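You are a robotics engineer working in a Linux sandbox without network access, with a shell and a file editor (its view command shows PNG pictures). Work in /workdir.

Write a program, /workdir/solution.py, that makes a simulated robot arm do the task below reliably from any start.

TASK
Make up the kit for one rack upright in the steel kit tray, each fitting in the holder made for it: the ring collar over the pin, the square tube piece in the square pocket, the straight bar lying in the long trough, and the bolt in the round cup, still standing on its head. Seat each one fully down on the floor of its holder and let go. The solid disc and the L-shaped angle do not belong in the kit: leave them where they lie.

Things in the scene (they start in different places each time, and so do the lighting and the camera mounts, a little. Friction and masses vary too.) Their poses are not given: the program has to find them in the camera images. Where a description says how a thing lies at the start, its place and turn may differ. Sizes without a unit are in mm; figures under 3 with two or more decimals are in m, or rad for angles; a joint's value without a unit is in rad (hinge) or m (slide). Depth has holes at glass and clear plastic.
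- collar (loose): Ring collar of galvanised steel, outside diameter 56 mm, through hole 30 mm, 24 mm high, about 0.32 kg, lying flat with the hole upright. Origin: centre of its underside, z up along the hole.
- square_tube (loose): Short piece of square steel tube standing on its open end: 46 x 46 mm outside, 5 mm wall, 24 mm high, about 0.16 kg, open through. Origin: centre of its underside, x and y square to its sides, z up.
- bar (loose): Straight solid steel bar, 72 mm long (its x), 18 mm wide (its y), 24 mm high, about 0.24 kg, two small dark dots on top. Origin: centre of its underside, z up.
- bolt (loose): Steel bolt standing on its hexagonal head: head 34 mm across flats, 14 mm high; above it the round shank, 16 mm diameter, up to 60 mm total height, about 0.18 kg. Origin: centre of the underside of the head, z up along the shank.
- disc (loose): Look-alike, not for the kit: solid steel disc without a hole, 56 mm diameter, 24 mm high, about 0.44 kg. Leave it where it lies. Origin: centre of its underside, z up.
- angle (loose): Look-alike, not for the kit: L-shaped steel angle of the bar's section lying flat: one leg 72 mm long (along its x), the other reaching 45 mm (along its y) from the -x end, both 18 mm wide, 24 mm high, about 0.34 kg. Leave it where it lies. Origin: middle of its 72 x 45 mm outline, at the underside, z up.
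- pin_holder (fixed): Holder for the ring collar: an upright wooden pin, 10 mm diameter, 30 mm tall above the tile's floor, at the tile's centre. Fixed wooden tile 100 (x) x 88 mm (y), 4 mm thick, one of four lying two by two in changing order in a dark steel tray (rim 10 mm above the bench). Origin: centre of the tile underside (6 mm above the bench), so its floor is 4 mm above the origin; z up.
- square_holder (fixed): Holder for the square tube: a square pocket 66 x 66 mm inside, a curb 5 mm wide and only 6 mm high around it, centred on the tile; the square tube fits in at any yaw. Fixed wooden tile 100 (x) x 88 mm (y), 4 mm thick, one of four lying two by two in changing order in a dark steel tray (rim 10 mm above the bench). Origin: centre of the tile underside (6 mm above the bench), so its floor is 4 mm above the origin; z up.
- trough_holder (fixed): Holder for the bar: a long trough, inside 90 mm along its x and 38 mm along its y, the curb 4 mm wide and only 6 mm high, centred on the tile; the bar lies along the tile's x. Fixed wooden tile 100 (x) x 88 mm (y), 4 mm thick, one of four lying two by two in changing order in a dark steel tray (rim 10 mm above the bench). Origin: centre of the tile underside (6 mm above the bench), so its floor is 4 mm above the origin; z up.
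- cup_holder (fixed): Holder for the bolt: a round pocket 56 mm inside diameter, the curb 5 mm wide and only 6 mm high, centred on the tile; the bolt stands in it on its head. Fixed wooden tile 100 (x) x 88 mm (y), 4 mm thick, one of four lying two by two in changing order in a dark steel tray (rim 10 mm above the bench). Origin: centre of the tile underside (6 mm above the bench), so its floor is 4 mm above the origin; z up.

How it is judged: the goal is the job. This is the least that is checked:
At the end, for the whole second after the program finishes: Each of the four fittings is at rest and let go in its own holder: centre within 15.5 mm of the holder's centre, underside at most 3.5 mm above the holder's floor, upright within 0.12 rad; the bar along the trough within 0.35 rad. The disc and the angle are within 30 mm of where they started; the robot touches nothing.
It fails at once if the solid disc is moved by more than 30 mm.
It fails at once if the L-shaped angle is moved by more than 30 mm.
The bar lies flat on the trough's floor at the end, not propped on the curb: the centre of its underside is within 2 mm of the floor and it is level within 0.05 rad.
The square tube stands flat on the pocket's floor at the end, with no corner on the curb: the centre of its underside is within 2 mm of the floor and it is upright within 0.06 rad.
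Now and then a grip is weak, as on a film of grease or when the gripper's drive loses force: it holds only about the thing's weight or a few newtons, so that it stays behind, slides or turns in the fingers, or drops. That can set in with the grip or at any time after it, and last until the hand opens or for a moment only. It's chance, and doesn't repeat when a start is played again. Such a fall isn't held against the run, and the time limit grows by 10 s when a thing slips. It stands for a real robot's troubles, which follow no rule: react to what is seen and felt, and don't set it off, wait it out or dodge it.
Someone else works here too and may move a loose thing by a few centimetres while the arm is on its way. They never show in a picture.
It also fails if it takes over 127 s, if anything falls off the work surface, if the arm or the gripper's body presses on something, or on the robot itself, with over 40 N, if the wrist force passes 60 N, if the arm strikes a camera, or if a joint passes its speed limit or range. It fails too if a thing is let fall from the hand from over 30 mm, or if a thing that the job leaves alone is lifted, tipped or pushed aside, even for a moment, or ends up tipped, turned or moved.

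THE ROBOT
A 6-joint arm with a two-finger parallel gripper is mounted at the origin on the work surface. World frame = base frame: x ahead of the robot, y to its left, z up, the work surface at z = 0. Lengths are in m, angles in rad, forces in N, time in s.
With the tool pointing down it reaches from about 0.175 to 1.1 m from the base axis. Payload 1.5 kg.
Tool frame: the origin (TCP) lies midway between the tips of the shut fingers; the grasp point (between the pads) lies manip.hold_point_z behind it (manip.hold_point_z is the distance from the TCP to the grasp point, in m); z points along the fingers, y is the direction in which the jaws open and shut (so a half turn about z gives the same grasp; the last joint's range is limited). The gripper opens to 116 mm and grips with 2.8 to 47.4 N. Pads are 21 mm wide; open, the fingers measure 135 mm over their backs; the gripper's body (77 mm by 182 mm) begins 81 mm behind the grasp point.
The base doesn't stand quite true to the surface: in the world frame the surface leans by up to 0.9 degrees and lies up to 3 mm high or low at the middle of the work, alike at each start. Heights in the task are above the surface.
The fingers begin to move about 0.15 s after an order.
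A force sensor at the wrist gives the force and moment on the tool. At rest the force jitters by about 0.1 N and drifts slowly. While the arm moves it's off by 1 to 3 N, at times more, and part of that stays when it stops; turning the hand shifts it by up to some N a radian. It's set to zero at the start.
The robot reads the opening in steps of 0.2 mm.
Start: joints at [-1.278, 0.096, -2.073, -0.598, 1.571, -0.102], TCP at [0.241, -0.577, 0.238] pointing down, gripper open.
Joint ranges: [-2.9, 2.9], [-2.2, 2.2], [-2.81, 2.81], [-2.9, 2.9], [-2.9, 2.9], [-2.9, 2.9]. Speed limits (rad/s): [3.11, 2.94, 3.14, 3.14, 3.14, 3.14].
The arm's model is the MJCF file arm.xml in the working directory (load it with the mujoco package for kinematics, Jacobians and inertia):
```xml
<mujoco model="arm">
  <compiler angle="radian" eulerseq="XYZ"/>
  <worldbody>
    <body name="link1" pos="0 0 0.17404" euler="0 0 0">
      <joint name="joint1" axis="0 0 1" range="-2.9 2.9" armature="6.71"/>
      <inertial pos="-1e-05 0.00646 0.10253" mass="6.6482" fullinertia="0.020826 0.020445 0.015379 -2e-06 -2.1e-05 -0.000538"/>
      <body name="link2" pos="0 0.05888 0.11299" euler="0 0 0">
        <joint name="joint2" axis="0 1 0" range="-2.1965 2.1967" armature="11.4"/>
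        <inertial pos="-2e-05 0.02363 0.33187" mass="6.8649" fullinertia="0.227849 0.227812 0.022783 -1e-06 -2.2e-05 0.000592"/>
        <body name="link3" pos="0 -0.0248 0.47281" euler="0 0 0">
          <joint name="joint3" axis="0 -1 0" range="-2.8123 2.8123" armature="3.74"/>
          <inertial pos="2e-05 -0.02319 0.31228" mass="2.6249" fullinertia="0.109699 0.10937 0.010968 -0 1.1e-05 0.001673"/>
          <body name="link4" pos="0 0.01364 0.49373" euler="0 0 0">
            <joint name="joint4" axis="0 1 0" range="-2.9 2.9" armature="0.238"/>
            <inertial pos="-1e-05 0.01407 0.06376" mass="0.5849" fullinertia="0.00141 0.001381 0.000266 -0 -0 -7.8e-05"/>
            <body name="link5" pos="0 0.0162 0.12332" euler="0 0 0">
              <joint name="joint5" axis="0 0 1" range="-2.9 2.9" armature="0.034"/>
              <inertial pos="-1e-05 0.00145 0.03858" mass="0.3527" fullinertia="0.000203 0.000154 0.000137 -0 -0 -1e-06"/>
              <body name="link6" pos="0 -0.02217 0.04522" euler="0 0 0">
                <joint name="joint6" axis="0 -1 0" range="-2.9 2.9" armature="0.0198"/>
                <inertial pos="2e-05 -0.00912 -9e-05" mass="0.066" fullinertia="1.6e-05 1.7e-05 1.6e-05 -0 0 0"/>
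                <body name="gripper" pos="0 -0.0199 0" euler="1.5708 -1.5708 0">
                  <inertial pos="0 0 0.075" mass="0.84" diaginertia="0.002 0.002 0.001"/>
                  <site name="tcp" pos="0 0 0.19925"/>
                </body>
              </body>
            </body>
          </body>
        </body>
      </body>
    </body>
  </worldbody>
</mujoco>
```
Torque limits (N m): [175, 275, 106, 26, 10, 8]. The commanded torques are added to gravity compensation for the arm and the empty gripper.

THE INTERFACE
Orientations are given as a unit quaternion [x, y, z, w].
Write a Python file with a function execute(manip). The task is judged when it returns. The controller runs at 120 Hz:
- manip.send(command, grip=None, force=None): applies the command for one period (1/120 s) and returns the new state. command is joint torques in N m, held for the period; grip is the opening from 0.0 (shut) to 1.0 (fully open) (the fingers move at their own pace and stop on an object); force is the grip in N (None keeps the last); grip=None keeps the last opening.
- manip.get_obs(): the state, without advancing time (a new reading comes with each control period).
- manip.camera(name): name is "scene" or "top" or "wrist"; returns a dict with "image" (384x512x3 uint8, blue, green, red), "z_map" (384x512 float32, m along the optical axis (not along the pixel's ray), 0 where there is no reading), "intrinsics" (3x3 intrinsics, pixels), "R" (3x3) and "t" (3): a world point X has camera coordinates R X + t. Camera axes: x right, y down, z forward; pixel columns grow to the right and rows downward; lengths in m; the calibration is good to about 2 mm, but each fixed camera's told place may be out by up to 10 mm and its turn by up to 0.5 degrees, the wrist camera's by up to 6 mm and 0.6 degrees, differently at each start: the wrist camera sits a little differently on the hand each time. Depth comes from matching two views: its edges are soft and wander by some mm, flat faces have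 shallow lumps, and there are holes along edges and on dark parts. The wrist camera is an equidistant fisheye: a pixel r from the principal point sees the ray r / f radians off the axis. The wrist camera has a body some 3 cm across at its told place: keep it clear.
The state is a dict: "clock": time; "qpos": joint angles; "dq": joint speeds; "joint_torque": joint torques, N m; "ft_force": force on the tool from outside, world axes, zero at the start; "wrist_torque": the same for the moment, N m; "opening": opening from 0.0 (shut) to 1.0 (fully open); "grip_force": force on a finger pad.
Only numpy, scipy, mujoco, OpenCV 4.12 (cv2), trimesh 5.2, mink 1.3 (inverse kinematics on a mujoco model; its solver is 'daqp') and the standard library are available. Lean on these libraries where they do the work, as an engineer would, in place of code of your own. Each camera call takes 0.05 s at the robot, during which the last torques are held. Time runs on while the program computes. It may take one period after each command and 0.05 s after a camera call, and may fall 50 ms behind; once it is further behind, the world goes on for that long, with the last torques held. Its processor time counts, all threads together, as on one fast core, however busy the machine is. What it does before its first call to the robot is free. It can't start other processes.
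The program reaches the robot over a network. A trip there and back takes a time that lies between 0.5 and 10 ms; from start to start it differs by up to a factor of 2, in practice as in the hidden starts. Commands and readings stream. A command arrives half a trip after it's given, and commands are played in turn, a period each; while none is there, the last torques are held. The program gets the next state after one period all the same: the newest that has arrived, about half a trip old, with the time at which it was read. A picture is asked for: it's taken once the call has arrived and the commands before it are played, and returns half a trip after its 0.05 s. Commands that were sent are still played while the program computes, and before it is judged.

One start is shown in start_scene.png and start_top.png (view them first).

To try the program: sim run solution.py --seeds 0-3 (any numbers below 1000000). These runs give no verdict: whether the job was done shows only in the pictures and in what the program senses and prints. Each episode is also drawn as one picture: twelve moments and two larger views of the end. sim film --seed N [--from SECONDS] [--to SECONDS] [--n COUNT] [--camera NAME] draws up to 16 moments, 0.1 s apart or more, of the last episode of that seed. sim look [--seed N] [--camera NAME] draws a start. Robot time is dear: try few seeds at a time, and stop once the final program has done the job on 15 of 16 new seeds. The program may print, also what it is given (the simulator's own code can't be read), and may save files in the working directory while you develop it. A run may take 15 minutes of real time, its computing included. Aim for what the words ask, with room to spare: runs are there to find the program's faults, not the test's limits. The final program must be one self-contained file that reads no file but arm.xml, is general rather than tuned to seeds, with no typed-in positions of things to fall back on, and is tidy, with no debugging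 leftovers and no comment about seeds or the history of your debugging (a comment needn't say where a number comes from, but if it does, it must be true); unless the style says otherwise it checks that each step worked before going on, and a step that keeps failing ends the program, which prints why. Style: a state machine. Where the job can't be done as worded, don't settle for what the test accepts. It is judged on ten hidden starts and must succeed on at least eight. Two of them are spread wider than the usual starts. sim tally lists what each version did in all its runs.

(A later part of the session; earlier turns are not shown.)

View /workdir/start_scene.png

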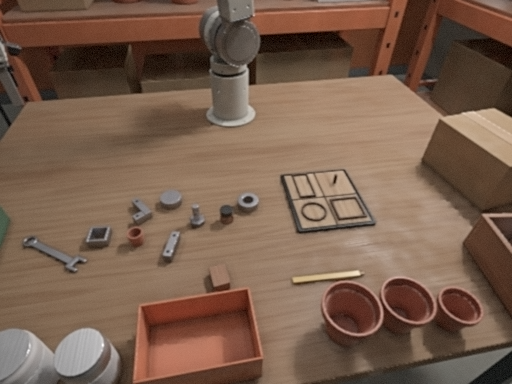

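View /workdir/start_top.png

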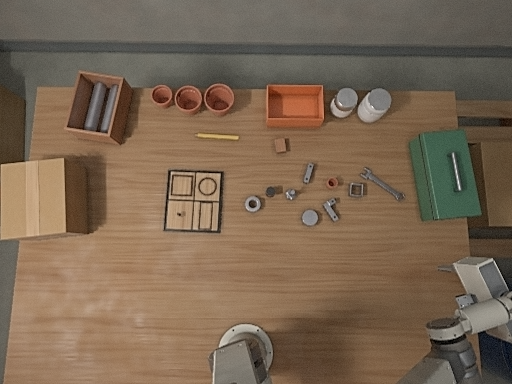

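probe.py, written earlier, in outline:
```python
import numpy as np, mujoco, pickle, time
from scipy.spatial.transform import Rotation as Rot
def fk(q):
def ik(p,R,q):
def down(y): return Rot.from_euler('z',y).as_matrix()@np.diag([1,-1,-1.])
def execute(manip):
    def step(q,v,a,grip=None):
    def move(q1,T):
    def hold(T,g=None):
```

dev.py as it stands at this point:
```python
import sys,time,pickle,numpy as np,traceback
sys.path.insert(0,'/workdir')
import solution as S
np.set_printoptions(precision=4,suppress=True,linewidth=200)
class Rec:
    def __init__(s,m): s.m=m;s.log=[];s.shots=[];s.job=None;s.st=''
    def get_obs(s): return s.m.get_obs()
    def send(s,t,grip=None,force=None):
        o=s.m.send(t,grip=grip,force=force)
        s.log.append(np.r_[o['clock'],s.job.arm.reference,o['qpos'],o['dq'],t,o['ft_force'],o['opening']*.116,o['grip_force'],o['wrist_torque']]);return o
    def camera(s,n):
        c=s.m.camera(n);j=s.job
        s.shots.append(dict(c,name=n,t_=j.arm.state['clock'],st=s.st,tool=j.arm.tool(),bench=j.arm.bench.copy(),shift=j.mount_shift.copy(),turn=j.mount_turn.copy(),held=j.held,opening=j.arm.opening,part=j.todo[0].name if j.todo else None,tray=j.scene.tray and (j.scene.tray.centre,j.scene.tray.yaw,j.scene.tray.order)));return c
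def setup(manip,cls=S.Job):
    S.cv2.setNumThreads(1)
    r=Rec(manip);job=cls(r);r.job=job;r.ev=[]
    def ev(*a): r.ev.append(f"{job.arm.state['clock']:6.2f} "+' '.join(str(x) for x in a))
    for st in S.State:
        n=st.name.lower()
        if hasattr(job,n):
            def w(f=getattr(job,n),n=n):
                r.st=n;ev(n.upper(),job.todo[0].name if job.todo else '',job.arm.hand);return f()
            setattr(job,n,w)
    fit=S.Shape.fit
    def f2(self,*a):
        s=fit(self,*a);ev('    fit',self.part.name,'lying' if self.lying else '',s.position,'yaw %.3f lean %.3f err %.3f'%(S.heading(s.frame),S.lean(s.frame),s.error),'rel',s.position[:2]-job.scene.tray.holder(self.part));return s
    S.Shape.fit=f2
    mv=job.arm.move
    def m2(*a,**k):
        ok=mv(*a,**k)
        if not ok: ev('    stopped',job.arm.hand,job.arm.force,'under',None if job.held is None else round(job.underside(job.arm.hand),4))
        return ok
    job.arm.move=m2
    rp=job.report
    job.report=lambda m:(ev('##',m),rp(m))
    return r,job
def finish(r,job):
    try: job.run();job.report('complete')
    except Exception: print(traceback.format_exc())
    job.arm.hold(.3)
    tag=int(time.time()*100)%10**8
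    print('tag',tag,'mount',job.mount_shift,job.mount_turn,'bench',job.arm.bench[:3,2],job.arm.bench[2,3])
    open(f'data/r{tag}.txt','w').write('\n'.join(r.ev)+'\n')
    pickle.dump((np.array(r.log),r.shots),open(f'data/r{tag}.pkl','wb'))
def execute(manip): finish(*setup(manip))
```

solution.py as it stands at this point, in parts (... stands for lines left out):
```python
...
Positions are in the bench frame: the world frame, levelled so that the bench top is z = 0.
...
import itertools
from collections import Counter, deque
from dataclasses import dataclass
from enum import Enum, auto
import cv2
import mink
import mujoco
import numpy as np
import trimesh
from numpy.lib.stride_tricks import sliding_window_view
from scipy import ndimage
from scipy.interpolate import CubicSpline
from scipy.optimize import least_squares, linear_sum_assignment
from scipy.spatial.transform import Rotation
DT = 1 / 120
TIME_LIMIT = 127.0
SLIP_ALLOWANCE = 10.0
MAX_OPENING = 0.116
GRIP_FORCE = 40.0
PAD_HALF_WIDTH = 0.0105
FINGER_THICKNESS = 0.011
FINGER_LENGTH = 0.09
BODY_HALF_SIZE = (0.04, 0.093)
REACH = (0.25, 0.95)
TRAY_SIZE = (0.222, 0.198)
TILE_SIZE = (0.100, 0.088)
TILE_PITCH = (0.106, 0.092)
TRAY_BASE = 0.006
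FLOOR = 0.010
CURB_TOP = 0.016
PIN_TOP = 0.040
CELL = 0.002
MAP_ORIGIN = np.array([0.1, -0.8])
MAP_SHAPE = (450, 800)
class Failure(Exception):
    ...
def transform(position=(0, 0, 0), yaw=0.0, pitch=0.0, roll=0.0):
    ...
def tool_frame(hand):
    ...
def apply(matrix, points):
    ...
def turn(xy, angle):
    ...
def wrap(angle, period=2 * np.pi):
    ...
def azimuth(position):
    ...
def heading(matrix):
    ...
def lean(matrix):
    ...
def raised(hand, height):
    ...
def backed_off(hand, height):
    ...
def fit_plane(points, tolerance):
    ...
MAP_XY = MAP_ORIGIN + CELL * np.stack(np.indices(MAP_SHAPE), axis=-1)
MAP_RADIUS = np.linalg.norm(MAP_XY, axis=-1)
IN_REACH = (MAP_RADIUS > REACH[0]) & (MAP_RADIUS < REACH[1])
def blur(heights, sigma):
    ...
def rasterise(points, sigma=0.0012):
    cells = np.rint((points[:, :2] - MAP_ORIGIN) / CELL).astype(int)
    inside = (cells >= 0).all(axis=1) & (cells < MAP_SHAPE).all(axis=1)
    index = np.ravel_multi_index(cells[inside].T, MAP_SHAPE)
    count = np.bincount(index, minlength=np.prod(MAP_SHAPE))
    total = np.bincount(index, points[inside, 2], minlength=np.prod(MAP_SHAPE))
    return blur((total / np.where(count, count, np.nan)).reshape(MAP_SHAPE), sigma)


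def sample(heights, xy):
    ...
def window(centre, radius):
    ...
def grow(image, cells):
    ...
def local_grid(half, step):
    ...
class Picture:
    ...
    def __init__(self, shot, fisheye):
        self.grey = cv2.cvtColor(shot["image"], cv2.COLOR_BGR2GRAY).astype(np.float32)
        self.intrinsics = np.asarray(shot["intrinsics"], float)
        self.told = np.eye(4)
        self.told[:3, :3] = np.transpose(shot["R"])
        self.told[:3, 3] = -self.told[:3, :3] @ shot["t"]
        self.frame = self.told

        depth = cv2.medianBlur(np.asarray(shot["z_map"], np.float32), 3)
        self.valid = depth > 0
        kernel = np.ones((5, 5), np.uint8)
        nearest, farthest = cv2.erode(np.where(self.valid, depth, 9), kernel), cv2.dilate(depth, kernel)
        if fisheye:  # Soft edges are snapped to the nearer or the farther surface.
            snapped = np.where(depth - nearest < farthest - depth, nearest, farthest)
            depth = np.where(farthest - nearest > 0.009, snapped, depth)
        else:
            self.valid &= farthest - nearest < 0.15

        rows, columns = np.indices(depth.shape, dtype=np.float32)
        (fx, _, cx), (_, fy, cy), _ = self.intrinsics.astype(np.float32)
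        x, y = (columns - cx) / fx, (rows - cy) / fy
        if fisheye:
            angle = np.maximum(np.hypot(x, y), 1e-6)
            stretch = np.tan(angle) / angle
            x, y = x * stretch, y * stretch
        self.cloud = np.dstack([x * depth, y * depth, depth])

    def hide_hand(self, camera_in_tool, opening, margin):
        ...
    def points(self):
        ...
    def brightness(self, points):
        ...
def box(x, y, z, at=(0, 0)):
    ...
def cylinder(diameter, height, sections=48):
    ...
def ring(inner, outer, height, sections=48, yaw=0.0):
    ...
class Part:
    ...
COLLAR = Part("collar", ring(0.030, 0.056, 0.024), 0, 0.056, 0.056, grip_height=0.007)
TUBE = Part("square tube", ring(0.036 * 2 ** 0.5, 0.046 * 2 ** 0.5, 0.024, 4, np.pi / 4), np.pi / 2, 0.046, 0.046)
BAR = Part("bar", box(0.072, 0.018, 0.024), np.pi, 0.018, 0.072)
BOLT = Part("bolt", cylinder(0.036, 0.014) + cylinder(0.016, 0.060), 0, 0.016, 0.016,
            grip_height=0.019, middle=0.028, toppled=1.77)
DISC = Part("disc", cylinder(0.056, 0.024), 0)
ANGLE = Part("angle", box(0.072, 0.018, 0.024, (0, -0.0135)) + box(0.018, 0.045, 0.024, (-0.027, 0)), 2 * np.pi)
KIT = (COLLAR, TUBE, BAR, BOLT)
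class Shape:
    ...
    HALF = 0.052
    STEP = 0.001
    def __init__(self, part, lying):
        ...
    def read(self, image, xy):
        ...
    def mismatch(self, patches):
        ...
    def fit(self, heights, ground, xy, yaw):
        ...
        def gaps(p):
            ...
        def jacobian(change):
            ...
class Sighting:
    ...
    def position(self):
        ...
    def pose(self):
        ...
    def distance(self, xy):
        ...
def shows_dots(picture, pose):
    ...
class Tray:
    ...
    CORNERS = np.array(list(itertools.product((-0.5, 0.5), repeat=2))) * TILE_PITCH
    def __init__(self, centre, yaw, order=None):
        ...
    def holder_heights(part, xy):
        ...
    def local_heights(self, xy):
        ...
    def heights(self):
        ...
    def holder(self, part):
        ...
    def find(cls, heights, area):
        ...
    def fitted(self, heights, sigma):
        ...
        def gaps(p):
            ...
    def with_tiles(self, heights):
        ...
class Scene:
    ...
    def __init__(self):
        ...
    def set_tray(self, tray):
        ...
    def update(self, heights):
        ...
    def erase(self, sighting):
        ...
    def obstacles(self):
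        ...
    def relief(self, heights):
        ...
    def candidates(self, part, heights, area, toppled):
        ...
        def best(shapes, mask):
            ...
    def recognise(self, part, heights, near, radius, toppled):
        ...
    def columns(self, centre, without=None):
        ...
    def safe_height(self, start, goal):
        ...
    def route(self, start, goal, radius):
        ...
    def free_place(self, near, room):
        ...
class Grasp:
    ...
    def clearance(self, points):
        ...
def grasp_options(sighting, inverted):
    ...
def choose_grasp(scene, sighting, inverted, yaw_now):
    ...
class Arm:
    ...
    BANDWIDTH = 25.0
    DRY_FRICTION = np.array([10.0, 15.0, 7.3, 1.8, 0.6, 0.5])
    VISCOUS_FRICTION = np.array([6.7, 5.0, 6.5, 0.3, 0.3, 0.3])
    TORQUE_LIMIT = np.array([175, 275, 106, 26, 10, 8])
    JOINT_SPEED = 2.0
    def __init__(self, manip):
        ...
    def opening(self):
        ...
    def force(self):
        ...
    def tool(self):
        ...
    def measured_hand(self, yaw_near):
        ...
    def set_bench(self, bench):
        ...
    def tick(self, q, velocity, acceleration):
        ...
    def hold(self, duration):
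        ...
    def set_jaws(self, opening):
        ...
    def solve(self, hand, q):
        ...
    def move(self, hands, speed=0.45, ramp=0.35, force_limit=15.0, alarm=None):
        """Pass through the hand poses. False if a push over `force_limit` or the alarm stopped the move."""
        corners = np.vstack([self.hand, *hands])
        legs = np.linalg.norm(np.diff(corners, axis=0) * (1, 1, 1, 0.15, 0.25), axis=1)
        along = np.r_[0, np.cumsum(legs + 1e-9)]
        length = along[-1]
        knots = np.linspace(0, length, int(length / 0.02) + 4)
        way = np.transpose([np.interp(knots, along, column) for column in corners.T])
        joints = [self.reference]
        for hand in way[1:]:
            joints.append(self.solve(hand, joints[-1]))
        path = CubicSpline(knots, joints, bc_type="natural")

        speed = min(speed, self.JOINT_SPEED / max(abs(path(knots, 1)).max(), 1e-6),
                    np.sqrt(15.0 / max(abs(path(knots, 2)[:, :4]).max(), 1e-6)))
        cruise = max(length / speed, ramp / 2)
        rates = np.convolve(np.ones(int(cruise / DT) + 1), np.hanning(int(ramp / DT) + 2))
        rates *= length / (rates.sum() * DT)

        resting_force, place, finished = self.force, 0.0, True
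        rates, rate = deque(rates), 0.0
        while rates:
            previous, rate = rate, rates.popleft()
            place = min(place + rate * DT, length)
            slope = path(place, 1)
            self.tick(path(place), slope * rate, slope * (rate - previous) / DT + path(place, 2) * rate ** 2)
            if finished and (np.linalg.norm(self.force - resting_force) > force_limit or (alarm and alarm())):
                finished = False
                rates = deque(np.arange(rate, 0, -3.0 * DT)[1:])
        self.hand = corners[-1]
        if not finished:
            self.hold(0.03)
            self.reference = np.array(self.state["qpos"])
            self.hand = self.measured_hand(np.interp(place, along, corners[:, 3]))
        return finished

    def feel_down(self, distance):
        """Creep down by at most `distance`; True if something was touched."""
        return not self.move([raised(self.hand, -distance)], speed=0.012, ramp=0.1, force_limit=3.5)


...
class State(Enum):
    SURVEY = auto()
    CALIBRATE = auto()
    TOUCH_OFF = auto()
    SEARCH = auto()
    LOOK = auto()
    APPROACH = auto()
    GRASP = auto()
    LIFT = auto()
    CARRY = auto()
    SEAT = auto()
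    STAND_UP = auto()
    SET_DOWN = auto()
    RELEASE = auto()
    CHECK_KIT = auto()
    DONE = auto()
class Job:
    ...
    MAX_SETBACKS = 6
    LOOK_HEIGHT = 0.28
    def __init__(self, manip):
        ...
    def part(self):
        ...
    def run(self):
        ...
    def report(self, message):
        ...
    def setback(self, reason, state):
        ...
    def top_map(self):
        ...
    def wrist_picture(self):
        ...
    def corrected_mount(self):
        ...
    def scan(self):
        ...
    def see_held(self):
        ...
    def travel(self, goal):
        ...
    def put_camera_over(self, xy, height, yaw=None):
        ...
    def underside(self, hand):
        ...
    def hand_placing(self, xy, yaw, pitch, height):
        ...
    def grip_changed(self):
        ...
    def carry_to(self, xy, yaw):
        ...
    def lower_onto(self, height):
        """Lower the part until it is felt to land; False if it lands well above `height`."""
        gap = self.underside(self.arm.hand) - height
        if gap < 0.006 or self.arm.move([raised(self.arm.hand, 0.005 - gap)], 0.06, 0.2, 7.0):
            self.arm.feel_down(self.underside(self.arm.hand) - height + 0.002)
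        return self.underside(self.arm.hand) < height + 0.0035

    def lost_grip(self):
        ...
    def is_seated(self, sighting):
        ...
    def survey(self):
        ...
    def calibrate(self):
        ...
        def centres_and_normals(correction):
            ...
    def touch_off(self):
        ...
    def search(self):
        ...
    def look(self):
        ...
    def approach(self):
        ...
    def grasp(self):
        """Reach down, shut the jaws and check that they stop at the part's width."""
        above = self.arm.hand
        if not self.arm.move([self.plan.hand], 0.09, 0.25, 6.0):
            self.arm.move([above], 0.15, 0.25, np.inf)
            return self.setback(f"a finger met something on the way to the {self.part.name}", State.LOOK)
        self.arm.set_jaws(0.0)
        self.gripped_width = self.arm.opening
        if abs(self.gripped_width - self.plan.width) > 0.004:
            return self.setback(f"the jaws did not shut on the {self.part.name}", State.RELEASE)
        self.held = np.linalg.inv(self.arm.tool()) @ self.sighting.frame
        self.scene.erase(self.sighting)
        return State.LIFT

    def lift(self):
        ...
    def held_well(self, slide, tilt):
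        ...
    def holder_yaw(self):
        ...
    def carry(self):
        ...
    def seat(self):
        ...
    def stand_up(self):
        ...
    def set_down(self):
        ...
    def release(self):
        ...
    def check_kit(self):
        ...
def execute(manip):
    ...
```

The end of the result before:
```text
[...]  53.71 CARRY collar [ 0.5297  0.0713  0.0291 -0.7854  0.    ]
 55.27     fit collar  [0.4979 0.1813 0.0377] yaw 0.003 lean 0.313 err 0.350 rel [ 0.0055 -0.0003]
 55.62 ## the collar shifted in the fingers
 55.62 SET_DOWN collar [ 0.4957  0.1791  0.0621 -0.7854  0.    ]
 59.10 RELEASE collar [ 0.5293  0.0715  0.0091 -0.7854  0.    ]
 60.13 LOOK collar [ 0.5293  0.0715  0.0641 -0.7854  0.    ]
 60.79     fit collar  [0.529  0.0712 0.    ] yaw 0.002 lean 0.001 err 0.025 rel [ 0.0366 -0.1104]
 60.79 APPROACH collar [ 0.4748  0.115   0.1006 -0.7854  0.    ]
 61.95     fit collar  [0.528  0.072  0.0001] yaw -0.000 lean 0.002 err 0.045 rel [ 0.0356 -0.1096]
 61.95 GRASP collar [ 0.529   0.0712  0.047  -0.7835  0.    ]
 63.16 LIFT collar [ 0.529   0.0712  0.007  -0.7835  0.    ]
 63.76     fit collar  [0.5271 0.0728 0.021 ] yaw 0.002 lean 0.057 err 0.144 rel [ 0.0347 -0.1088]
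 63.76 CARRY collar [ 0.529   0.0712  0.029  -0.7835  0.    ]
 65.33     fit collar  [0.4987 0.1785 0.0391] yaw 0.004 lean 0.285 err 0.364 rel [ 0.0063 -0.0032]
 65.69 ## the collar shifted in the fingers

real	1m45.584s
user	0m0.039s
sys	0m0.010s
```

```bash
cd /workdir; wc -l solution.py; grep -n "^class \|^def " solution.py | head -60; cat > vw.py <<'E'
import sys,pickle,numpy as np,cv2
from solution import *
def pic(c):
    p=Picture(c,True);m=np.linalg.inv(c['bench']@c['tool'])@p.told
    m[:3,:3]=Rotation.from_rotvec(c['turn']).as_matrix()@m[:3,:3];m[:3,3]+=c['shift'];p.frame=c['tool']@m
    p.hide_hand(m,c['opening'],.01 if c['held'] is None else .0015);return p
if __name__=='__main__':
    L,S=pickle.load(open(f'data/r{sys.argv[1]}.pkl','rb'));ims=[]
    for c in S:
        if c['name']=='wrist' and any(abs(c['t_']-float(t))<.2 for t in sys.argv[2:]):
            p=pic(c);h=rasterise(p.points());h=h[window(c['tool'][:3,3],.096)][:96,:96]
            hi=cv2.applyColorMap(np.clip((np.nan_to_num(h,nan=-.005)+.005)/.1*255,0,255).astype(np.uint8),cv2.COLORMAP_TURBO)[::-1,::-1]
            z=c['z_map'];zz=cv2.applyColorMap(np.clip((z-.1)/.2*255,0,255).astype(np.uint8),cv2.COLORMAP_TURBO);zz[~p.valid]//=3
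            ims.append(np.hstack([c['image'],zz,cv2.resize(hi,(384,384),interpolation=0)]))
    cv2.imwrite('pics/v.png',np.vstack(ims))
E
python vw.py 21825052 11.38 13.18 14.79; python -c "
import pickle,numpy as np
np.set_printoptions(precision=2,suppress=True,linewidth=200)
from probe import fk
L,S=pickle.load(open('data/r21825052.pkl','rb'))
for r in list(L[(L[:,0]>7.2)&(L[:,0]<8.5)][::6])+list(L[(L[:,0]>8.5)&(L[:,0]<8.75)])+list(L[(L[:,0]>12)&(L[:,0]<15)][::8]): print('%.3f'%r[0],(fk(r[7:13])[0]-fk(r[1:7])[0])*1000,'%.2f'%(fk(r[7:13])[0][2]*1000),(r[1:7]-r[7:13])*1000,r[25:28],r[28]*1000,round(r[29],1))
"
```

View /workdir/pics/v.png

```text
1182 solution.py
50:class Failure(Exception):
56:def transform(position=(0, 0, 0), yaw=0.0, pitch=0.0, roll=0.0):
63:def tool_frame(hand):
67:def apply(matrix, points):
71:def turn(xy, angle):
76:def wrap(angle, period=2 * np.pi):
80:def azimuth(position):
84:def heading(matrix):
88:def lean(matrix):
92:def raised(hand, height):
96:def backed_off(hand, height):
102:def fit_plane(points, tolerance):
123:def blur(heights, sigma):
131:def rasterise(points, sigma=0.0012):
140:def sample(heights, xy):
145:def window(centre, radius):
152:def grow(image, cells):
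157:def local_grid(half, step):
162:class Picture:
211:def box(x, y, z, at=(0, 0)):
215:def cylinder(diameter, height, sections=48):
219:def ring(inner, outer, height, sections=48, yaw=0.0):
224:class Part:
245:class Shape:
332:class Sighting:
352:def shows_dots(picture, pose):
360:class Tray:
444:class Scene:
566:class Grasp:
580:def grasp_options(sighting, inverted):
601:def choose_grasp(scene, sighting, inverted, yaw_now):
621:class Arm:
752:class State(Enum):
770:class Job:
1174:def execute(manip):
7.208 [ 0.8  -0.09  0.26] 49.27 [ 0.13 -0.46 -1.33 -0.1   0.82  3.55] [-0.2   0.69 -0.16] 0.47191863471815204 0.0
7.258 [ 0.87 -0.06  0.4 ] 44.50 [ 0.1  -0.22 -1.49 -0.48  0.83  3.56] [ 0.12  0.39 -0.07] 0.47191863471815204 0.0
7.308 [ 0.89 -0.04  0.47] 39.64 [ 0.07 -0.11 -1.55 -0.65  0.83  3.56] [-0.26  0.42  0.34] 0.47191863471815204 0.0
7.358 [ 0.84 -0.05  0.45] 34.71 [ 0.07 -0.06 -1.46 -0.69  0.84  3.56] [-0.66  0.57  0.53] 0.47191863471815204 0.0
7.408 [ 0.74 -0.06  0.39] 29.73 [ 0.05 -0.04 -1.27 -0.61  0.83  3.57] [-0.11  0.31  0.32] 0.47191863471815204 0.0
7.458 [ 0.55 -0.12  0.22] 24.75 [ 0.07 -0.14 -0.91 -0.35  0.84  3.58] [0.39 0.71 0.41] 0.47191863471815204 0.0
7.508 [ 0.32 -0.17  0.06] 20.59 [ 0.05 -0.19 -0.53 -0.18  0.83  3.58] [-0.01  0.36 -0.27] 0.47191863471815204 0.0
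7.558 [ 0.23 -0.19  0.18] 18.41 [ 0.05  0.18 -0.3  -0.32  0.84  1.27] [ 0.01  0.56 -0.65] 0.47191863471815204 0.0
7.608 [ 0.27 -0.16  0.39] 17.90 [ 0.03  0.57 -0.26 -0.47  0.83  0.59] [ 0.25  0.9  -0.04] 0.47191863471815204 0.0
7.658 [ 0.28 -0.15  0.43] 17.89 [ 0.01  0.66 -0.29 -0.58  0.83  0.6 ] [0.19 0.76 0.33] 0.47191863471815204 0.0
7.708 [ 0.27 -0.16  0.47] 17.86 [ 0.03  0.77 -0.27 -0.71  0.84  0.59] [0.34 0.79 0.54] 0.47191863471815204 0.0
7.758 [ 0.03 -0.22 -0.04] 16.87 [ 0.03 -0.02 -0.18 -0.59  0.83  0.6 ] [0.22 0.23 0.35] 0.47191863471815204 0.0
7.808 [ 0.05 -0.21 -0.22] 16.10 [ 0.03 -0.46 -0.14  0.09  0.83  0.59] [0.22 0.89 0.39] 0.47191863471815204 0.0
7.858 [ 0.08 -0.21 -0.17] 15.55 [ 0.03 -0.41 -0.09  0.32  0.83  0.6 ] [0.2  0.76 0.11] 0.47191863471815204 0.0
7.908 [ 0.05 -0.22 -0.15] 14.97 [ 0.04 -0.33 -0.02  0.3   0.83  0.61] [0.25 0.62 0.22] 0.47191863471815204 0.0
7.958 [ 0.03 -0.23 -0.13] 14.40 [ 0.04 -0.25  0.04  0.29  0.84  0.59] [0.5  0.68 0.23] 0.47191863471815204 0.0
8.008 [-0.01 -0.23 -0.13] 13.79 [ 0.03 -0.22  0.1   0.26  0.84  0.6 ] [0.26 0.75 0.37] 0.47191863471815204 0.0
8.058 [-0.05 -0.24 -0.12] 13.21 [ 0.03 -0.15  0.18  0.26  0.83  0.61] [0.05 1.07 0.33] 0.47191863471815204 0.0
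8.108 [-0.09 -0.26 -0.13] 12.59 [ 0.04 -0.12  0.27  0.26  0.84  0.61] [0.28 0.78 0.31] 0.47191863471815204 0.0
8.158 [-0.13 -0.26 -0.14] 11.99 [ 0.03 -0.08  0.34  0.26  0.83  0.6 ] [0.57 0.89 0.19] 0.47191863471815204 0.0
8.208 [-0.18 -0.27 -0.17] 11.37 [ 0.04 -0.07  0.43  0.29  0.83  0.6 ] [ 0.25  1.08 -0.03] 0.47191863471815204 0.0
8.258 [-0.23 -0.28 -0.18] 10.76 [ 0.03 -0.05  0.51  0.29  0.84  0.6 ] [0.07 0.79 0.11] 0.47191863471815204 0.0
8.308 [-0.27 -0.3  -0.19] 10.15 [ 0.04 -0.01  0.6   0.31  0.84  0.61] [-0.03  0.89  0.33] 0.47191863471815204 0.0
8.358 [-0.33 -0.31 -0.23] 9.52 [ 0.04 -0.03  0.69  0.34  0.83  0.6 ] [0.07 0.55 0.09] 0.47191863471815204 0.0
8.408 [-0.37 -0.32 -0.22] 8.92 [0.04 0.02 0.78 0.38 0.85 0.61] [0.27 0.8  0.29] 0.47191863471815204 0.0
8.458 [-0.42 -0.34 -0.25] 8.30 [0.05 0.02 0.88 0.43 0.83 0.6 ] [0.09 0.81 0.03] 0.47191863471815204 0.0
8.508 [-0.48 -0.35 -0.28] 7.67 [0.04 0.02 0.98 0.47 0.83 0.61] [0.18 0.74 0.22] 0.47191863471815204 0.0
8.517 [-0.48 -0.35 -0.28] 7.57 [0.04 0.03 0.99 0.47 0.84 0.61] [-0.07  0.86  0.25] 0.47191863471815204 0.0
8.525 [-0.5  -0.36 -0.29] 7.46 [0.04 0.03 1.01 0.48 0.84 0.6 ] [0.06 0.87 0.01] 0.47191863471815204 0.0
8.533 [-0.51 -0.36 -0.3 ] 7.35 [0.04 0.02 1.03 0.49 0.82 0.6 ] [-0.08  0.83  0.15] 0.47191863471815204 0.0
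8.542 [-0.51 -0.36 -0.3 ] 7.25 [0.05 0.02 1.04 0.51 0.83 0.61] [-0.    0.95 -0.04] 0.47191863471815204 0.0
8.550 [-0.52 -0.36 -0.31] 7.15 [0.04 0.03 1.05 0.5  0.83 0.61] [0.04 0.97 0.23] 0.47191863471815204 0.0
8.558 [-0.53 -0.37 -0.31] 7.05 [0.05 0.02 1.07 0.51 0.84 0.61] [-0.    0.81  0.11] 0.47191863471815204 0.0
8.567 [-0.54 -0.37 -0.31] 6.94 [0.05 0.03 1.09 0.51 0.83 0.61] [-0.    0.79  0.07] 0.47191863471815204 0.0
8.575 [-0.55 -0.37 -0.32] 6.84 [0.05 0.03 1.11 0.52 0.84 0.61] [0.21 0.75 0.04] 0.47191863471815204 0.0
8.583 [-0.56 -0.37 -0.32] 6.74 [0.05 0.04 1.13 0.53 0.83 0.61] [0.13 0.93 0.04] 0.47191863471815204 0.0
8.592 [-0.56 -0.37 -0.31] 6.65 [0.04 0.05 1.13 0.55 0.84 0.61] [0.08 0.92 0.08] 0.47191863471815204 0.0
8.600 [-0.57 -0.38 -0.33] 6.53 [0.05 0.04 1.16 0.55 0.83 0.61] [-0.05  1.11  0.02] 0.47191863471815204 0.0
8.608 [-0.54 -0.37 -0.28] 6.48 [0.05 0.09 1.17 0.69 0.83 0.61] [-6.34 -0.56 13.58] 0.47191863471815204 6.9
8.617 [-0.54 -0.36 -0.29] 6.46 [0.04 0.04 1.23 0.92 0.84 0.61] [-10.91  -1.94  16.62] 0.47191863471815204 8.2
8.625 [-0.53 -0.37 -0.31] 6.45 [ 0.02 -0.01  1.27  1.12  0.9   0.61] [-12.08  -2.51  20.86] 0.47191863471815204 10.3
8.633 [-0.52 -0.36 -0.3 ] 6.46 [ 0.02 -0.    1.23  1.04  0.88  0.6 ] [-13.58  -2.77  21.9 ] 0.47191863471815204 10.9
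8.642 [-0.53 -0.37 -0.3 ] 6.46 [0.04 0.02 1.25 1.03 0.87 0.6 ] [-12.61  -2.53  18.76] 0.47191863471815204 9.1
8.650 [-0.    0.01 -0.01] 6.45 [-0.02 -0.02 -0.    0.02  0.   -0.  ] [-12.42  -2.47  19.91] 0.47191863471815204 9.8
8.658 [ 0.01  0.01 -0.  ] 6.46 [-0.02 -0.02 -0.02  0.01  0.02  0.01] [-13.18  -2.73  20.67] 0.47191863471815204 10.2
8.667 [-0.    0.01 -0.01] 6.46 [-0.01 -0.03 -0.01  0.02  0.01  0.  ] [-12.7   -2.51  19.72] 0.47191863471815204 9.7
8.675 [-0.    0.01 -0.03] 6.46 [-0.01 -0.07 -0.01  0.06  0.01 -0.  ] [-12.57  -2.55  19.9 ] 0.47191863471815204 9.8
8.683 [-0.    0.   -0.06] 6.45 [-0.01 -0.14 -0.01  0.11  0.01  0.01] [-12.88  -2.6   20.27] 0.47191863471815204 10.0
8.692 [ 0.   -0.   -0.11] 6.46 [-0.01 -0.25 -0.02  0.24  0.02  0.01] [-12.33  -2.51  19.33] 0.47191863471815204 9.6
8.700 [-0.02  0.   -0.19] 6.47 [-0.01 -0.4  -0.01  0.36  0.01 -0.  ] [-10.03  -1.83  14.41] 0.47191863471815204 7.2
8.708 [-0.02  0.   -0.26] 6.53 [-0.01 -0.58 -0.02  0.56  0.   -0.  ] [-2.85 -0.05  1.72] 0.47191863471815204 1.3
8.717 [ 0.02  0.   -0.33] 6.65 [-0.   -0.78 -0.08  0.77  0.02 -0.01] [ 0.01  1.06 -1.43] 0.47191863471815204 0.0
8.725 [ 0.07 -0.   -0.34] 6.90 [ 0.01 -0.86 -0.12  0.92  0.06 -0.02] [ 0.36  0.78 -1.74] 0.47191863471815204 0.0
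8.733 [ 0.09  0.01 -0.33] 7.24 [-0.02 -0.87 -0.13  1.01  0.09 -0.02] [ 0.09  0.42 -1.52] 0.47191863471815204 0.0
8.742 [ 0.16  0.03 -0.29] 7.69 [-0.04 -0.87 -0.21  1.07  0.12 -0.04] [ 0.    0.59 -1.34] 0.47191863471815204 0.0
12.008 [0.43 0.29 0.14] 6.34 [-0.07 -0.15 -0.7  -0.08 -1.06  2.22] [ 0.9   0.21 -0.71] 74.09122565074988 0.0
12.075 [0.3  0.31 0.32] 4.78 [-0.09  0.51 -0.35 -0.37 -1.07  2.22] [ 0.39  0.68 -0.26] 74.09122565074988 0.0
12.142 [0.29 0.31 0.38] 4.69 [-0.11  0.68 -0.33 -0.53 -1.06  2.22] [0.26 0.66 0.26] 74.09122565074988 0.0
12.208 [0.29 0.3  0.38] 4.68 [-0.09  0.68 -0.33 -0.53 -1.06  2.21] [0.24 0.7  0.27] 74.09122565074988 0.0
12.275 [0.29 0.3  0.37] 4.68 [-0.09  0.66 -0.34 -0.54 -1.05  2.21] [0.29 0.58 0.16] 74.09122565074988 0.0
12.342 [0.29 0.31 0.38] 4.69 [-0.1   0.68 -0.33 -0.53 -1.06  2.21] [0.28 0.55 0.15] 71.9675917945182 0.0
12.408 [0.24 0.3  0.28] 4.59 [-0.09  0.49 -0.33 -0.53 -1.06  2.21] [0.16 0.53 0.41] 64.8888122737459 0.0
12.475 [0.19 0.19 0.18] 4.49 [-0.09  0.29 -0.34 -0.51 -0.6   2.22] [ 0.74 -2.52  0.13] 56.63023616617824 3.6
12.542 [0.2  0.2  0.18] 4.49 [-0.1   0.29 -0.35 -0.52 -0.62  2.22] [0.13 0.98 0.87] 55.68639889674194 40.0
12.608 [0.19 0.2  0.16] 4.48 [-0.1   0.23 -0.35 -0.48 -0.61  2.22] [-0.16  1.04  1.95] 55.68639889674194 40.0
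12.675 [ 0.05  0.17 -0.46] 4.61 [-0.08 -1.33 -0.35  0.77 -0.54  2.23] [-0.08  0.52 -4.24] 55.68639889674194 40.0
12.742 [-0.19  0.18 -0.72] 7.81 [-0.08 -1.46 -0.68 -1.06 -0.56  2.23] [ 0.14  0.34 -3.74] 55.68639889674194 40.0
12.808 [-0.37  0.18 -0.55] 13.95 [-0.08 -0.82 -0.17 -1.08 -0.57  2.24] [ 0.1   0.95 -3.93] 55.68639889674194 40.0
12.875 [-0.25  0.17 -0.5 ] 20.26 [-0.06 -0.89 -0.15 -0.48 -0.56  2.26] [ 0.42  0.65 -3.42] 55.68639889674194 40.0
12.942 [ 0.06  0.16 -0.39] 24.60 [-0.05 -1.07 -0.49  0.02 -0.56  2.27] [ 0.72  1.04 -2.36] 55.68639889674194 40.0
13.008 [ 0.13  0.16 -0.49] 25.77 [-0.04 -1.45 -0.58  0.43 -0.56  2.27] [ 0.19  0.34 -3.4 ] 55.68639889674194 40.0
13.075 [ 0.18  0.16 -0.4 ] 25.91 [-0.04 -1.3  -0.56  0.51 -0.57  2.27] [ 0.13  0.74 -3.76] 55.68639889674194 40.0
13.142 [ 0.26  0.16 -0.23] 26.08 [-0.05 -0.98 -0.57  0.52 -0.56  2.27] [ 0.14  0.66 -3.53] 55.68639889674194 40.0
13.275 [ 0.39  0.16 -0.01] 26.32 [-0.05 -0.59 -0.58  0.57 -0.56  2.27] [ 0.3   0.67 -3.51] 55.68639889674194 40.0
13.342 [0.34 0.15 0.04] 27.45 [-0.02 -0.33 -0.62 -0.06 -0.56  2.27] [ 0.65  0.51 -5.1 ] 55.68639889674194 40.0
13.408 [-0.04  0.14  0.28] 32.66 [-0.01  0.91 -0.11 -1.45 -0.55 -0.27] [-0.06  0.36 -5.21] 55.68639889674194 40.0
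13.475 [0.09 0.15 0.68] 40.58 [-0.02  1.77 -0.11 -1.77 -0.56 -0.25] [-0.05  0.38 -2.02] 55.68639889674194 40.0
13.542 [0.04 0.14 0.02] 44.32 [-0.01 -0.02 -0.03  0.12 -0.56 -0.25] [ 0.11  0.76 -2.82] 55.68639889674194 40.0
13.608 [-0.08  0.13 -0.44] 44.66 [ 0.01 -1.09  0.01  0.81 -0.57 -0.24] [ 0.33  0.65 -3.97] 55.68639889674194 40.0
13.675 [-0.04  0.13 -0.38] 44.73 [ 0.01 -0.97  0.01  0.82 -0.56 -0.23] [ 0.22  0.64 -4.01] 55.68639889674194 40.0
13.742 [ 0.2   0.19 -0.03] 45.17 [-0.12 -0.43 -0.14  0.89 -0.53 -0.03] [ 1.65  0.22 -3.3 ] 55.68639889674194 40.0
13.808 [-0.41  0.76  0.  ] 45.70 [-1.22  0.39  0.95  0.94 -0.49 -9.73] [ 1.15 -0.17 -4.33] 55.68639889674194 40.0
13.875 [-0.44  0.84  0.12] 47.10 [ -1.43   0.67   1.22   1.38  -0.4  -14.22] [ 1.44 -0.35 -4.04] 55.68639889674194 40.0
13.942 [-0.68  0.74 -0.05] 49.39 [ -1.35   0.67   1.1    0.11  -0.24 -14.05] [ 0.17 -0.41 -4.32] 55.68639889674194 40.0
14.008 [-0.61  0.69 -0.15] 53.21 [ -1.35   0.44   0.43  -1.26  -0.09 -11.85] [ 0.01 -0.92 -4.12] 55.68639889674194 40.0
14.075 [-0.16  0.48 -0.14] 57.44 [-1.03 -0.19 -0.37 -1.12  0.12 -9.1 ] [-0.2   0.02 -2.63] 55.68639889674194 40.0
14.142 [-0.28  0.1  -0.55] 58.75 [-0.43 -1.1   0.07  0.25  0.39 -6.4 ] [-0.13  0.82 -3.79] 55.68639889674194 40.0
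14.208 [-0.14 -0.27 -0.24] 58.94 [ 0.17 -0.34  0.11 -0.14  0.66 -4.03] [ 0.1   0.38 -2.91] 55.68639889674194 40.0
14.275 [-0.1  -0.37  0.13] 59.32 [ 0.26  0.63  0.3  -0.46  0.91 -2.43] [ 0.06  0.92 -2.7 ] 55.68639889674194 40.0
14.342 [-0.18 -0.45  0.13] 59.30 [ 0.27  0.77  0.57 -0.26  1.11 -1.41] [ 0.02  1.52 -3.12] 55.68639889674194 40.0
14.408 [-0.22 -0.56  0.14] 59.30 [ 0.37  0.87  0.82  0.03  1.28 -0.66] [ 0.15  2.48 -3.39] 55.68639889674194 40.0
14.475 [-0.   -0.62  0.16] 59.32 [ 0.5   0.61  0.68  0.63  1.41 -0.06] [-0.37  2.41 -3.96] 55.68639889674194 40.0
14.542 [ 0.19 -0.57  0.25] 59.42 [0.45 0.53 0.51 1.02 1.49 0.39] [ 0.26  1.65 -3.73] 55.68639889674194 40.0
14.608 [ 0.07 -0.52  0.26] 59.43 [0.29 0.69 0.73 1.13 1.55 0.84] [ 0.23  1.16 -3.77] 55.68639889674194 40.0
14.675 [ 0.08 -0.57  0.26] 59.43 [0.37 0.71 0.75 1.12 1.57 0.95] [ 0.44  0.82 -3.86] 55.68639889674194 40.0
14.742 [ 0.08 -0.57  0.27] 59.44 [0.37 0.71 0.75 1.13 1.56 0.95] [ 0.32  0.81 -3.61] 55.68639889674194 40.0
14.867 [ 0.09 -0.56  0.27] 59.44 [0.36 0.71 0.74 1.14 1.56 0.95] [ 0.3   0.87 -3.8 ] 55.68639889674194 40.0
14.933 [ 0.08 -0.57  0.26] 59.43 [0.37 0.7  0.75 1.14 1.57 0.95] [ 0.29  0.93 -3.67] 55.68639889674194 40.0
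```

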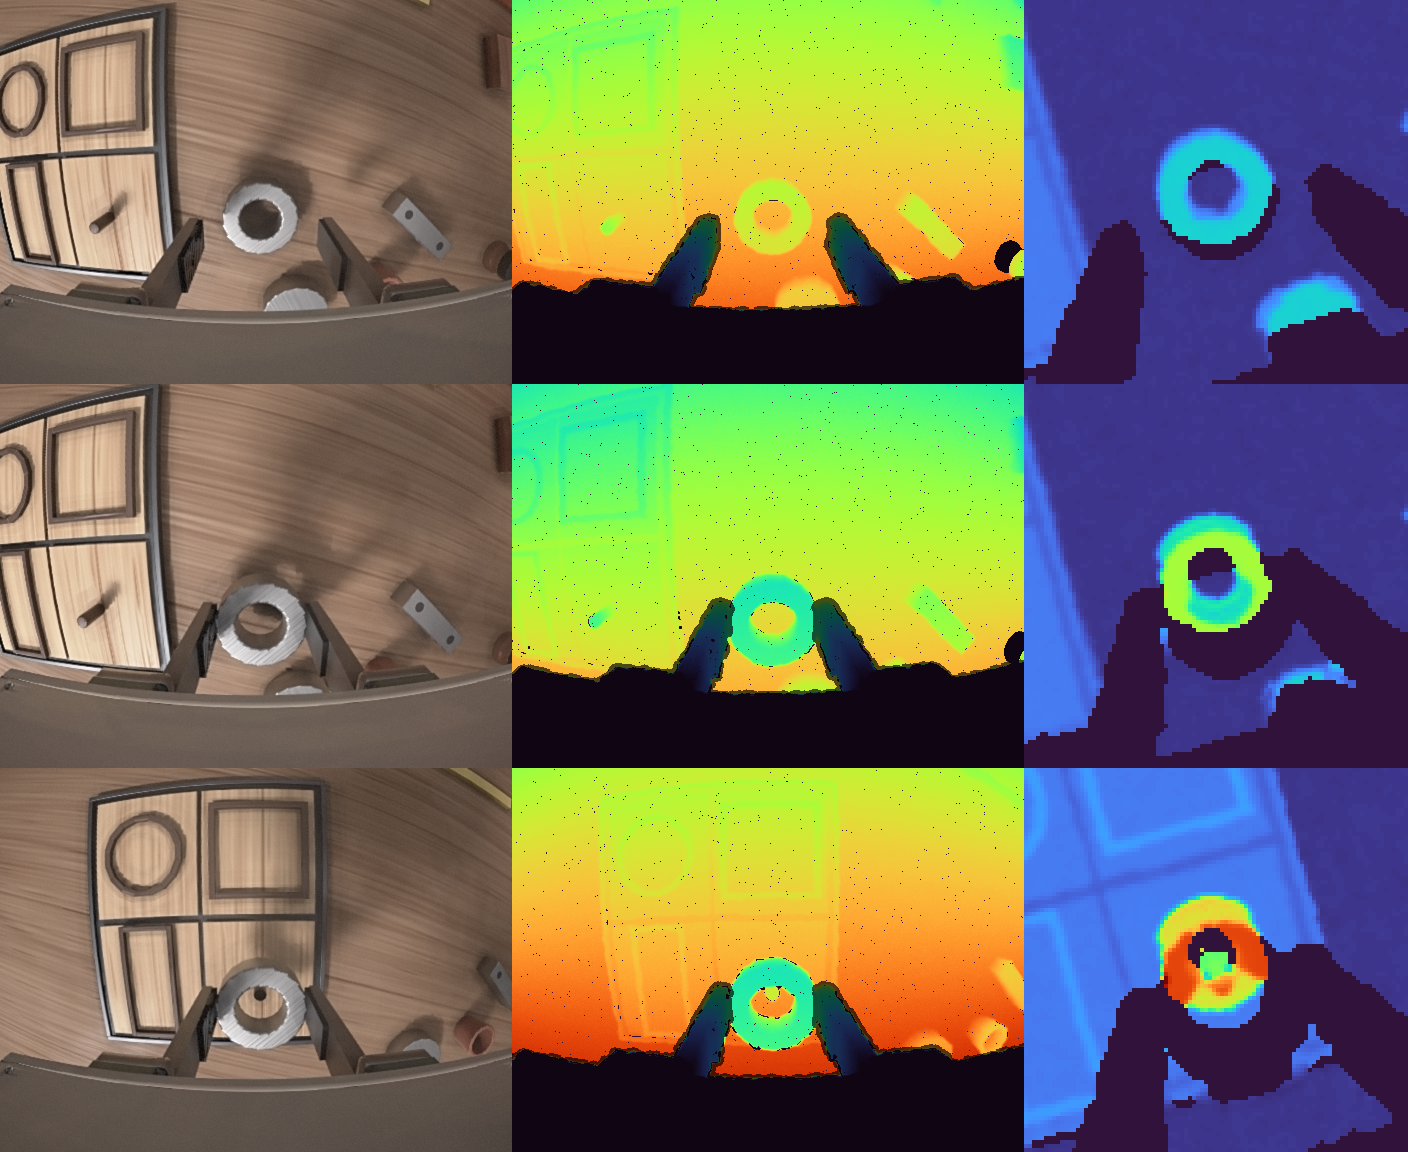

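```bash
cd /workdir; python - <<'E'
s=open('solution.py').read()
s=s.replace('''def rasterise(points, sigma=0.0012):
''','''def rasterise(points, sigma=0.0012):
    """The mean height of the uppermost points in each cell."""
''')
s=s.replace('''    count = np.bincount(index, minlength=np.prod(MAP_SHAPE))
    total = np.bincount(index, points[inside, 2], minlength=np.prod(MAP_SHAPE))
''','''    z = points[inside, 2]
    highest = np.full(np.prod(MAP_SHAPE), -np.inf)
    np.maximum.at(highest, index, z)
    upper = z > highest[index] - 0.008
    count = np.bincount(index[upper], minlength=len(highest))
    total = np.bincount(index[upper], z[upper], minlength=len(highest))
''')
a=s.index("        kernel = np.ones((5, 5), np.uint8)");b=s.index("        self.cloud =")
s=s[:a]+'''        kernel = np.ones((5, 5), np.uint8)
        nearest, farthest = cv2.erode(np.where(self.valid, depth, 9), kernel), cv2.dilate(depth, kernel)
        rows, columns = np.indices(depth.shape, dtype=np.float32)
        (fx, _, cx), (_, fy, cy), _ = self.intrinsics.astype(np.float32)
        x, y = (columns - cx) / fx, (rows - cy) / fy
        if fisheye:
            angle = np.maximum(np.hypot(x, y), 1e-6)
            stretch = np.tan(angle) / angle
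            x, y = x * stretch, y * stretch
            # Soft edges on the far side of things are snapped to the nearer or the farther surface.
            down = -self.told[2, :3].astype(np.float32)
            outward = (cv2.Sobel(depth, -1, 1, 0, ksize=5) * (x * down[2] - down[0])
                       + cv2.Sobel(depth, -1, 0, 1, ksize=5) * (y * down[2] - down[1]))
            snapped = np.where(depth - nearest < farthest - depth, nearest, farthest)
            depth = np.where((farthest - nearest > 0.009) & (outward > 0), snapped, depth)
        else:
            self.valid &= farthest - nearest < 0.15
'''+s[b:]
s=s.replace("speed=0.012, ramp=0.1","speed=0.008, ramp=0.1")
s=s.replace("np.linalg.norm(self.force - resting_force)",'np.linalg.norm(self.state["ft_force"] - resting_force)')
s=s.replace("[self.plan.hand], 0.09, 0.25, 6.0","[self.plan.hand], 0.045, 0.2, 6.0").replace("0.005 - gap)], 0.06, 0.2, 7.0","0.004 - gap)], 0.04, 0.2, 7.0").replace("gap < 0.006 or","gap < 0.005 or")
open('solution.py','w').write(s)
E
cat > off2.py <<'E'
import sys
from vw import *
np.set_printoptions(precision=4,suppress=True,linewidth=200)
sc=Scene()
for tag in sys.argv[1:]:
  L,S=pickle.load(open(f'data/r{tag}.pkl','rb'))
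  sc.set_tray(Tray(*S[-1]['tray']))
  for c in S:
    if c['name']!='wrist' or c['st'] in('survey','calibrate') or not c['part']: continue
    h=rasterise(pic(c).points());part=[p for p in KIT if p.name==c['part']][0]
    if c['held'] is None: s=sc.recognise(part,h,c['tool'][:3,3],.14,False)
    else:
        f=c['tool']@c['held'];lv=f[2,3]-.004
        s=sc.shapes[KIT.index(part)].fit(np.maximum(h,lv),np.full(MAP_SHAPE,lv),f[:2,3],heading(f))
    print(round(c['t_'],2),c['st'],part.name,s and (s.position,(np.linalg.inv(c['tool'])@s.frame)[:3,3],round(lean(s.frame),3),round(s.error,3)))
E
python off2.py 21825052 | head -13; OMP_NUM_THREADS=1 python off.py | grep -v "^\[\|times"| cut -c1-120;python vw.py 21825052 11.38 13.18 14.79
```

View /workdir/pics/v.png

```text
10.38 look collar (array([0.5271, 0.0626, 0.0001]), array([ 0.0684, -0.01  ,  0.1009]), np.float64(0.001), np.float64(0.034))
11.38 approach collar (array([0.5278, 0.0627, 0.    ]), array([0.0011, 0.0003, 0.0468]), np.float64(0.006), np.float64(0.039))
13.18 lift collar (array([0.5278, 0.0625, 0.0217]), array([0.0003, 0.0003, 0.0072]), np.float64(0.004), np.float64(0.052))
14.79 carry collar (array([0.497 , 0.1825, 0.0548]), array([0.0003, 0.0002, 0.0073]), np.float64(0.007), np.float64(0.076))
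20.32 look collar (array([0.53  , 0.0757, 0.0002]), array([ 0.0683, -0.0073,  0.1009]), np.float64(0.003), np.float64(0.027))
21.67 approach collar (array([0.5299, 0.0751, 0.    ]), array([0.0004, 0.0001, 0.0471]), np.float64(0.006), np.float64(0.043))
23.48 lift collar (array([0.53  , 0.0751, 0.0217]), array([0.0001, 0.0007, 0.0073]), np.float64(0.004), np.float64(0.055))
25.02 carry collar (array([0.4953, 0.1776, 0.0545]), array([0.0001, 0.0006, 0.0074]), np.float64(0.003), np.float64(0.077))
30.55 look collar (array([0.5291, 0.0714, 0.0001]), array([ 0.0678, -0.0071,  0.101 ]), np.float64(0.005), np.float64(0.025))
31.71 approach collar (array([0.5289, 0.0709, 0.    ]), array([0.0006, 0.0005, 0.047 ]), np.float64(0.007), np.float64(0.04))
33.51 lift collar (array([0.5298, 0.071 , 0.0221]), array([0.0003, 0.0004, 0.007 ]), np.float64(0.002), np.float64(0.049))
35.08 carry collar (array([0.496 , 0.1781, 0.0549]), array([0.0003, 0.0002, 0.007 ]), np.float64(0.0), np.float64(0.093))
40.66 look collar (array([0.5301, 0.0715, 0.0001]), array([ 0.0685, -0.0074,  0.101 ]), np.float64(0.006), np.float64(0.031))
init 0.6372814178466797
collar [(0.12, array([0.524, 0.076]))] 0.2618288993835449
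    False [0.524  0.0684 0.0001] -0.0 0.02 0.046 0.024
    False [ 0.5245  0.068  -0.0001] -0.053 0.015 0.03 0.024
    False [0.5238 0.0681 0.0002] 0.0 0.01 0.044 0.023
    False [ 0.5213  0.0603 -0.0001] 0.0 0.004 0.042 0.035
    False [ 0.5257  0.0684 -0.    ] 0.0 0.009 0.033 0.033
    False [ 0.5254  0.0686 -0.0001] 0.0 0.008 0.044 0.039
    False [ 0.5329  0.0653 -0.    ] -0.0 0.007 0.033 0.044
square tube [(0.21, array([ 0.396, -0.236])), (0.37, array([ 0.108, -0.676]))] 0.19415950775146484
bar [(0.07, array([ 0.548, -0.056])), (0.4, array([0.648, 0.664])), (0.4, array([ 0.824, -0.204])), (0.4, array([ 0.288,
    False [ 0.5468 -0.0638  0.0003] 1.161 0.067 0.036 0.028
    False [ 0.5466 -0.0652  0.0004] 1.148 0.049 0.045 0.034
    False [ 0.5469 -0.0654  0.0004] 1.178 0.022 0.042 0.031
    False [ 0.5447 -0.0738  0.0003] 1.151 0.05 0.05 0.031
    False [ 0.5488 -0.066   0.0002] 1.171 0.02 0.021 0.036
    False [ 0.5493 -0.0648  0.0003] 1.166 0.043 0.04 0.034
bolt [(0.1, array([ 0.504, -0.252])), (0.35, array([ 0.536, -0.188])), (0.46, array([0.86 , 0.112])), (0.49, array([0.86
    False [ 0.5039 -0.2547  0.    ] 0.0 0.021 0.051 0.036
    False [ 0.5043 -0.2561  0.0009] 0.0 0.089 0.05 0.035
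    False [ 0.5043 -0.2553  0.0009] 0.0 0.071 0.07 0.032
collar [(0.09, array([ 0.508, -0.016]))] 0.2332618236541748
    False [ 0.4911 -0.0192  0.0001] 0.0 0.023 0.05 0.033
    False [ 0.491  -0.0187  0.0001] -0.029 0.01 0.04 0.035
    False [ 0.5073 -0.028   0.0001] 0.0 0.007 0.039 0.037
    False [ 0.5125 -0.0312  0.0001] 0.0 0.006 0.037 0.032
    False [ 0.5059 -0.0274  0.    ] -0.0 0.013 0.056 0.026
square tube [(0.25, array([ 0.588, -0.212])), (0.36, array([ 0.12 , -0.704]))] 0.16838550567626953
    False [ 0.5702 -0.2074  0.0011] 0.98 0.017 0.121 0.038
    True [ 0.5058 -0.2561 -0.004 ] -0.065 0.009 0.19 0.032
bar [(0.08, array([ 0.48, -0.2 ])), (0.31, array([ 0.88 , -0.076])), (0.36, array([ 0.284, -0.716])), (0.37, array([ 0.2
    False [ 0.462  -0.2011  0.0004] 0.69 0.045 0.052 0.037
    False [ 0.4625 -0.2025  0.0002] 0.658 0.025 0.058 0.039
    False [ 0.4632 -0.2015  0.0006] 0.663 0.011 0.173 0.033
    False [ 0.4671 -0.2049  0.0004] 0.643 0.068 0.048 0.038
    False [ 0.4611 -0.2039  0.0002] 0.655 0.108 0.046 0.035
bolt [(0.08, array([ 0.684, -0.016])), (0.37, array([0.872, 0.3  ])), (0.44, array([0.848, 0.196])), (0.51, array([0.872
    False [ 0.666  -0.0147  0.0006] 0.0 0.101 0.073 0.031
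    False [ 0.6665 -0.0156  0.0005] 0.0 0.051 0.055 0.036
    False [ 0.6663 -0.0154  0.0008] 0.0 0.048 0.076 0.026
    False [ 0.6706 -0.0195  0.0008] 0.0 0.033 0.06 0.026
    False [ 0.6643 -0.0166  0.0005] 0.0 0.032 0.084 0.03
    False [ 0.664  -0.0168  0.0008] 0.0 0.046 0.133 0.031
```

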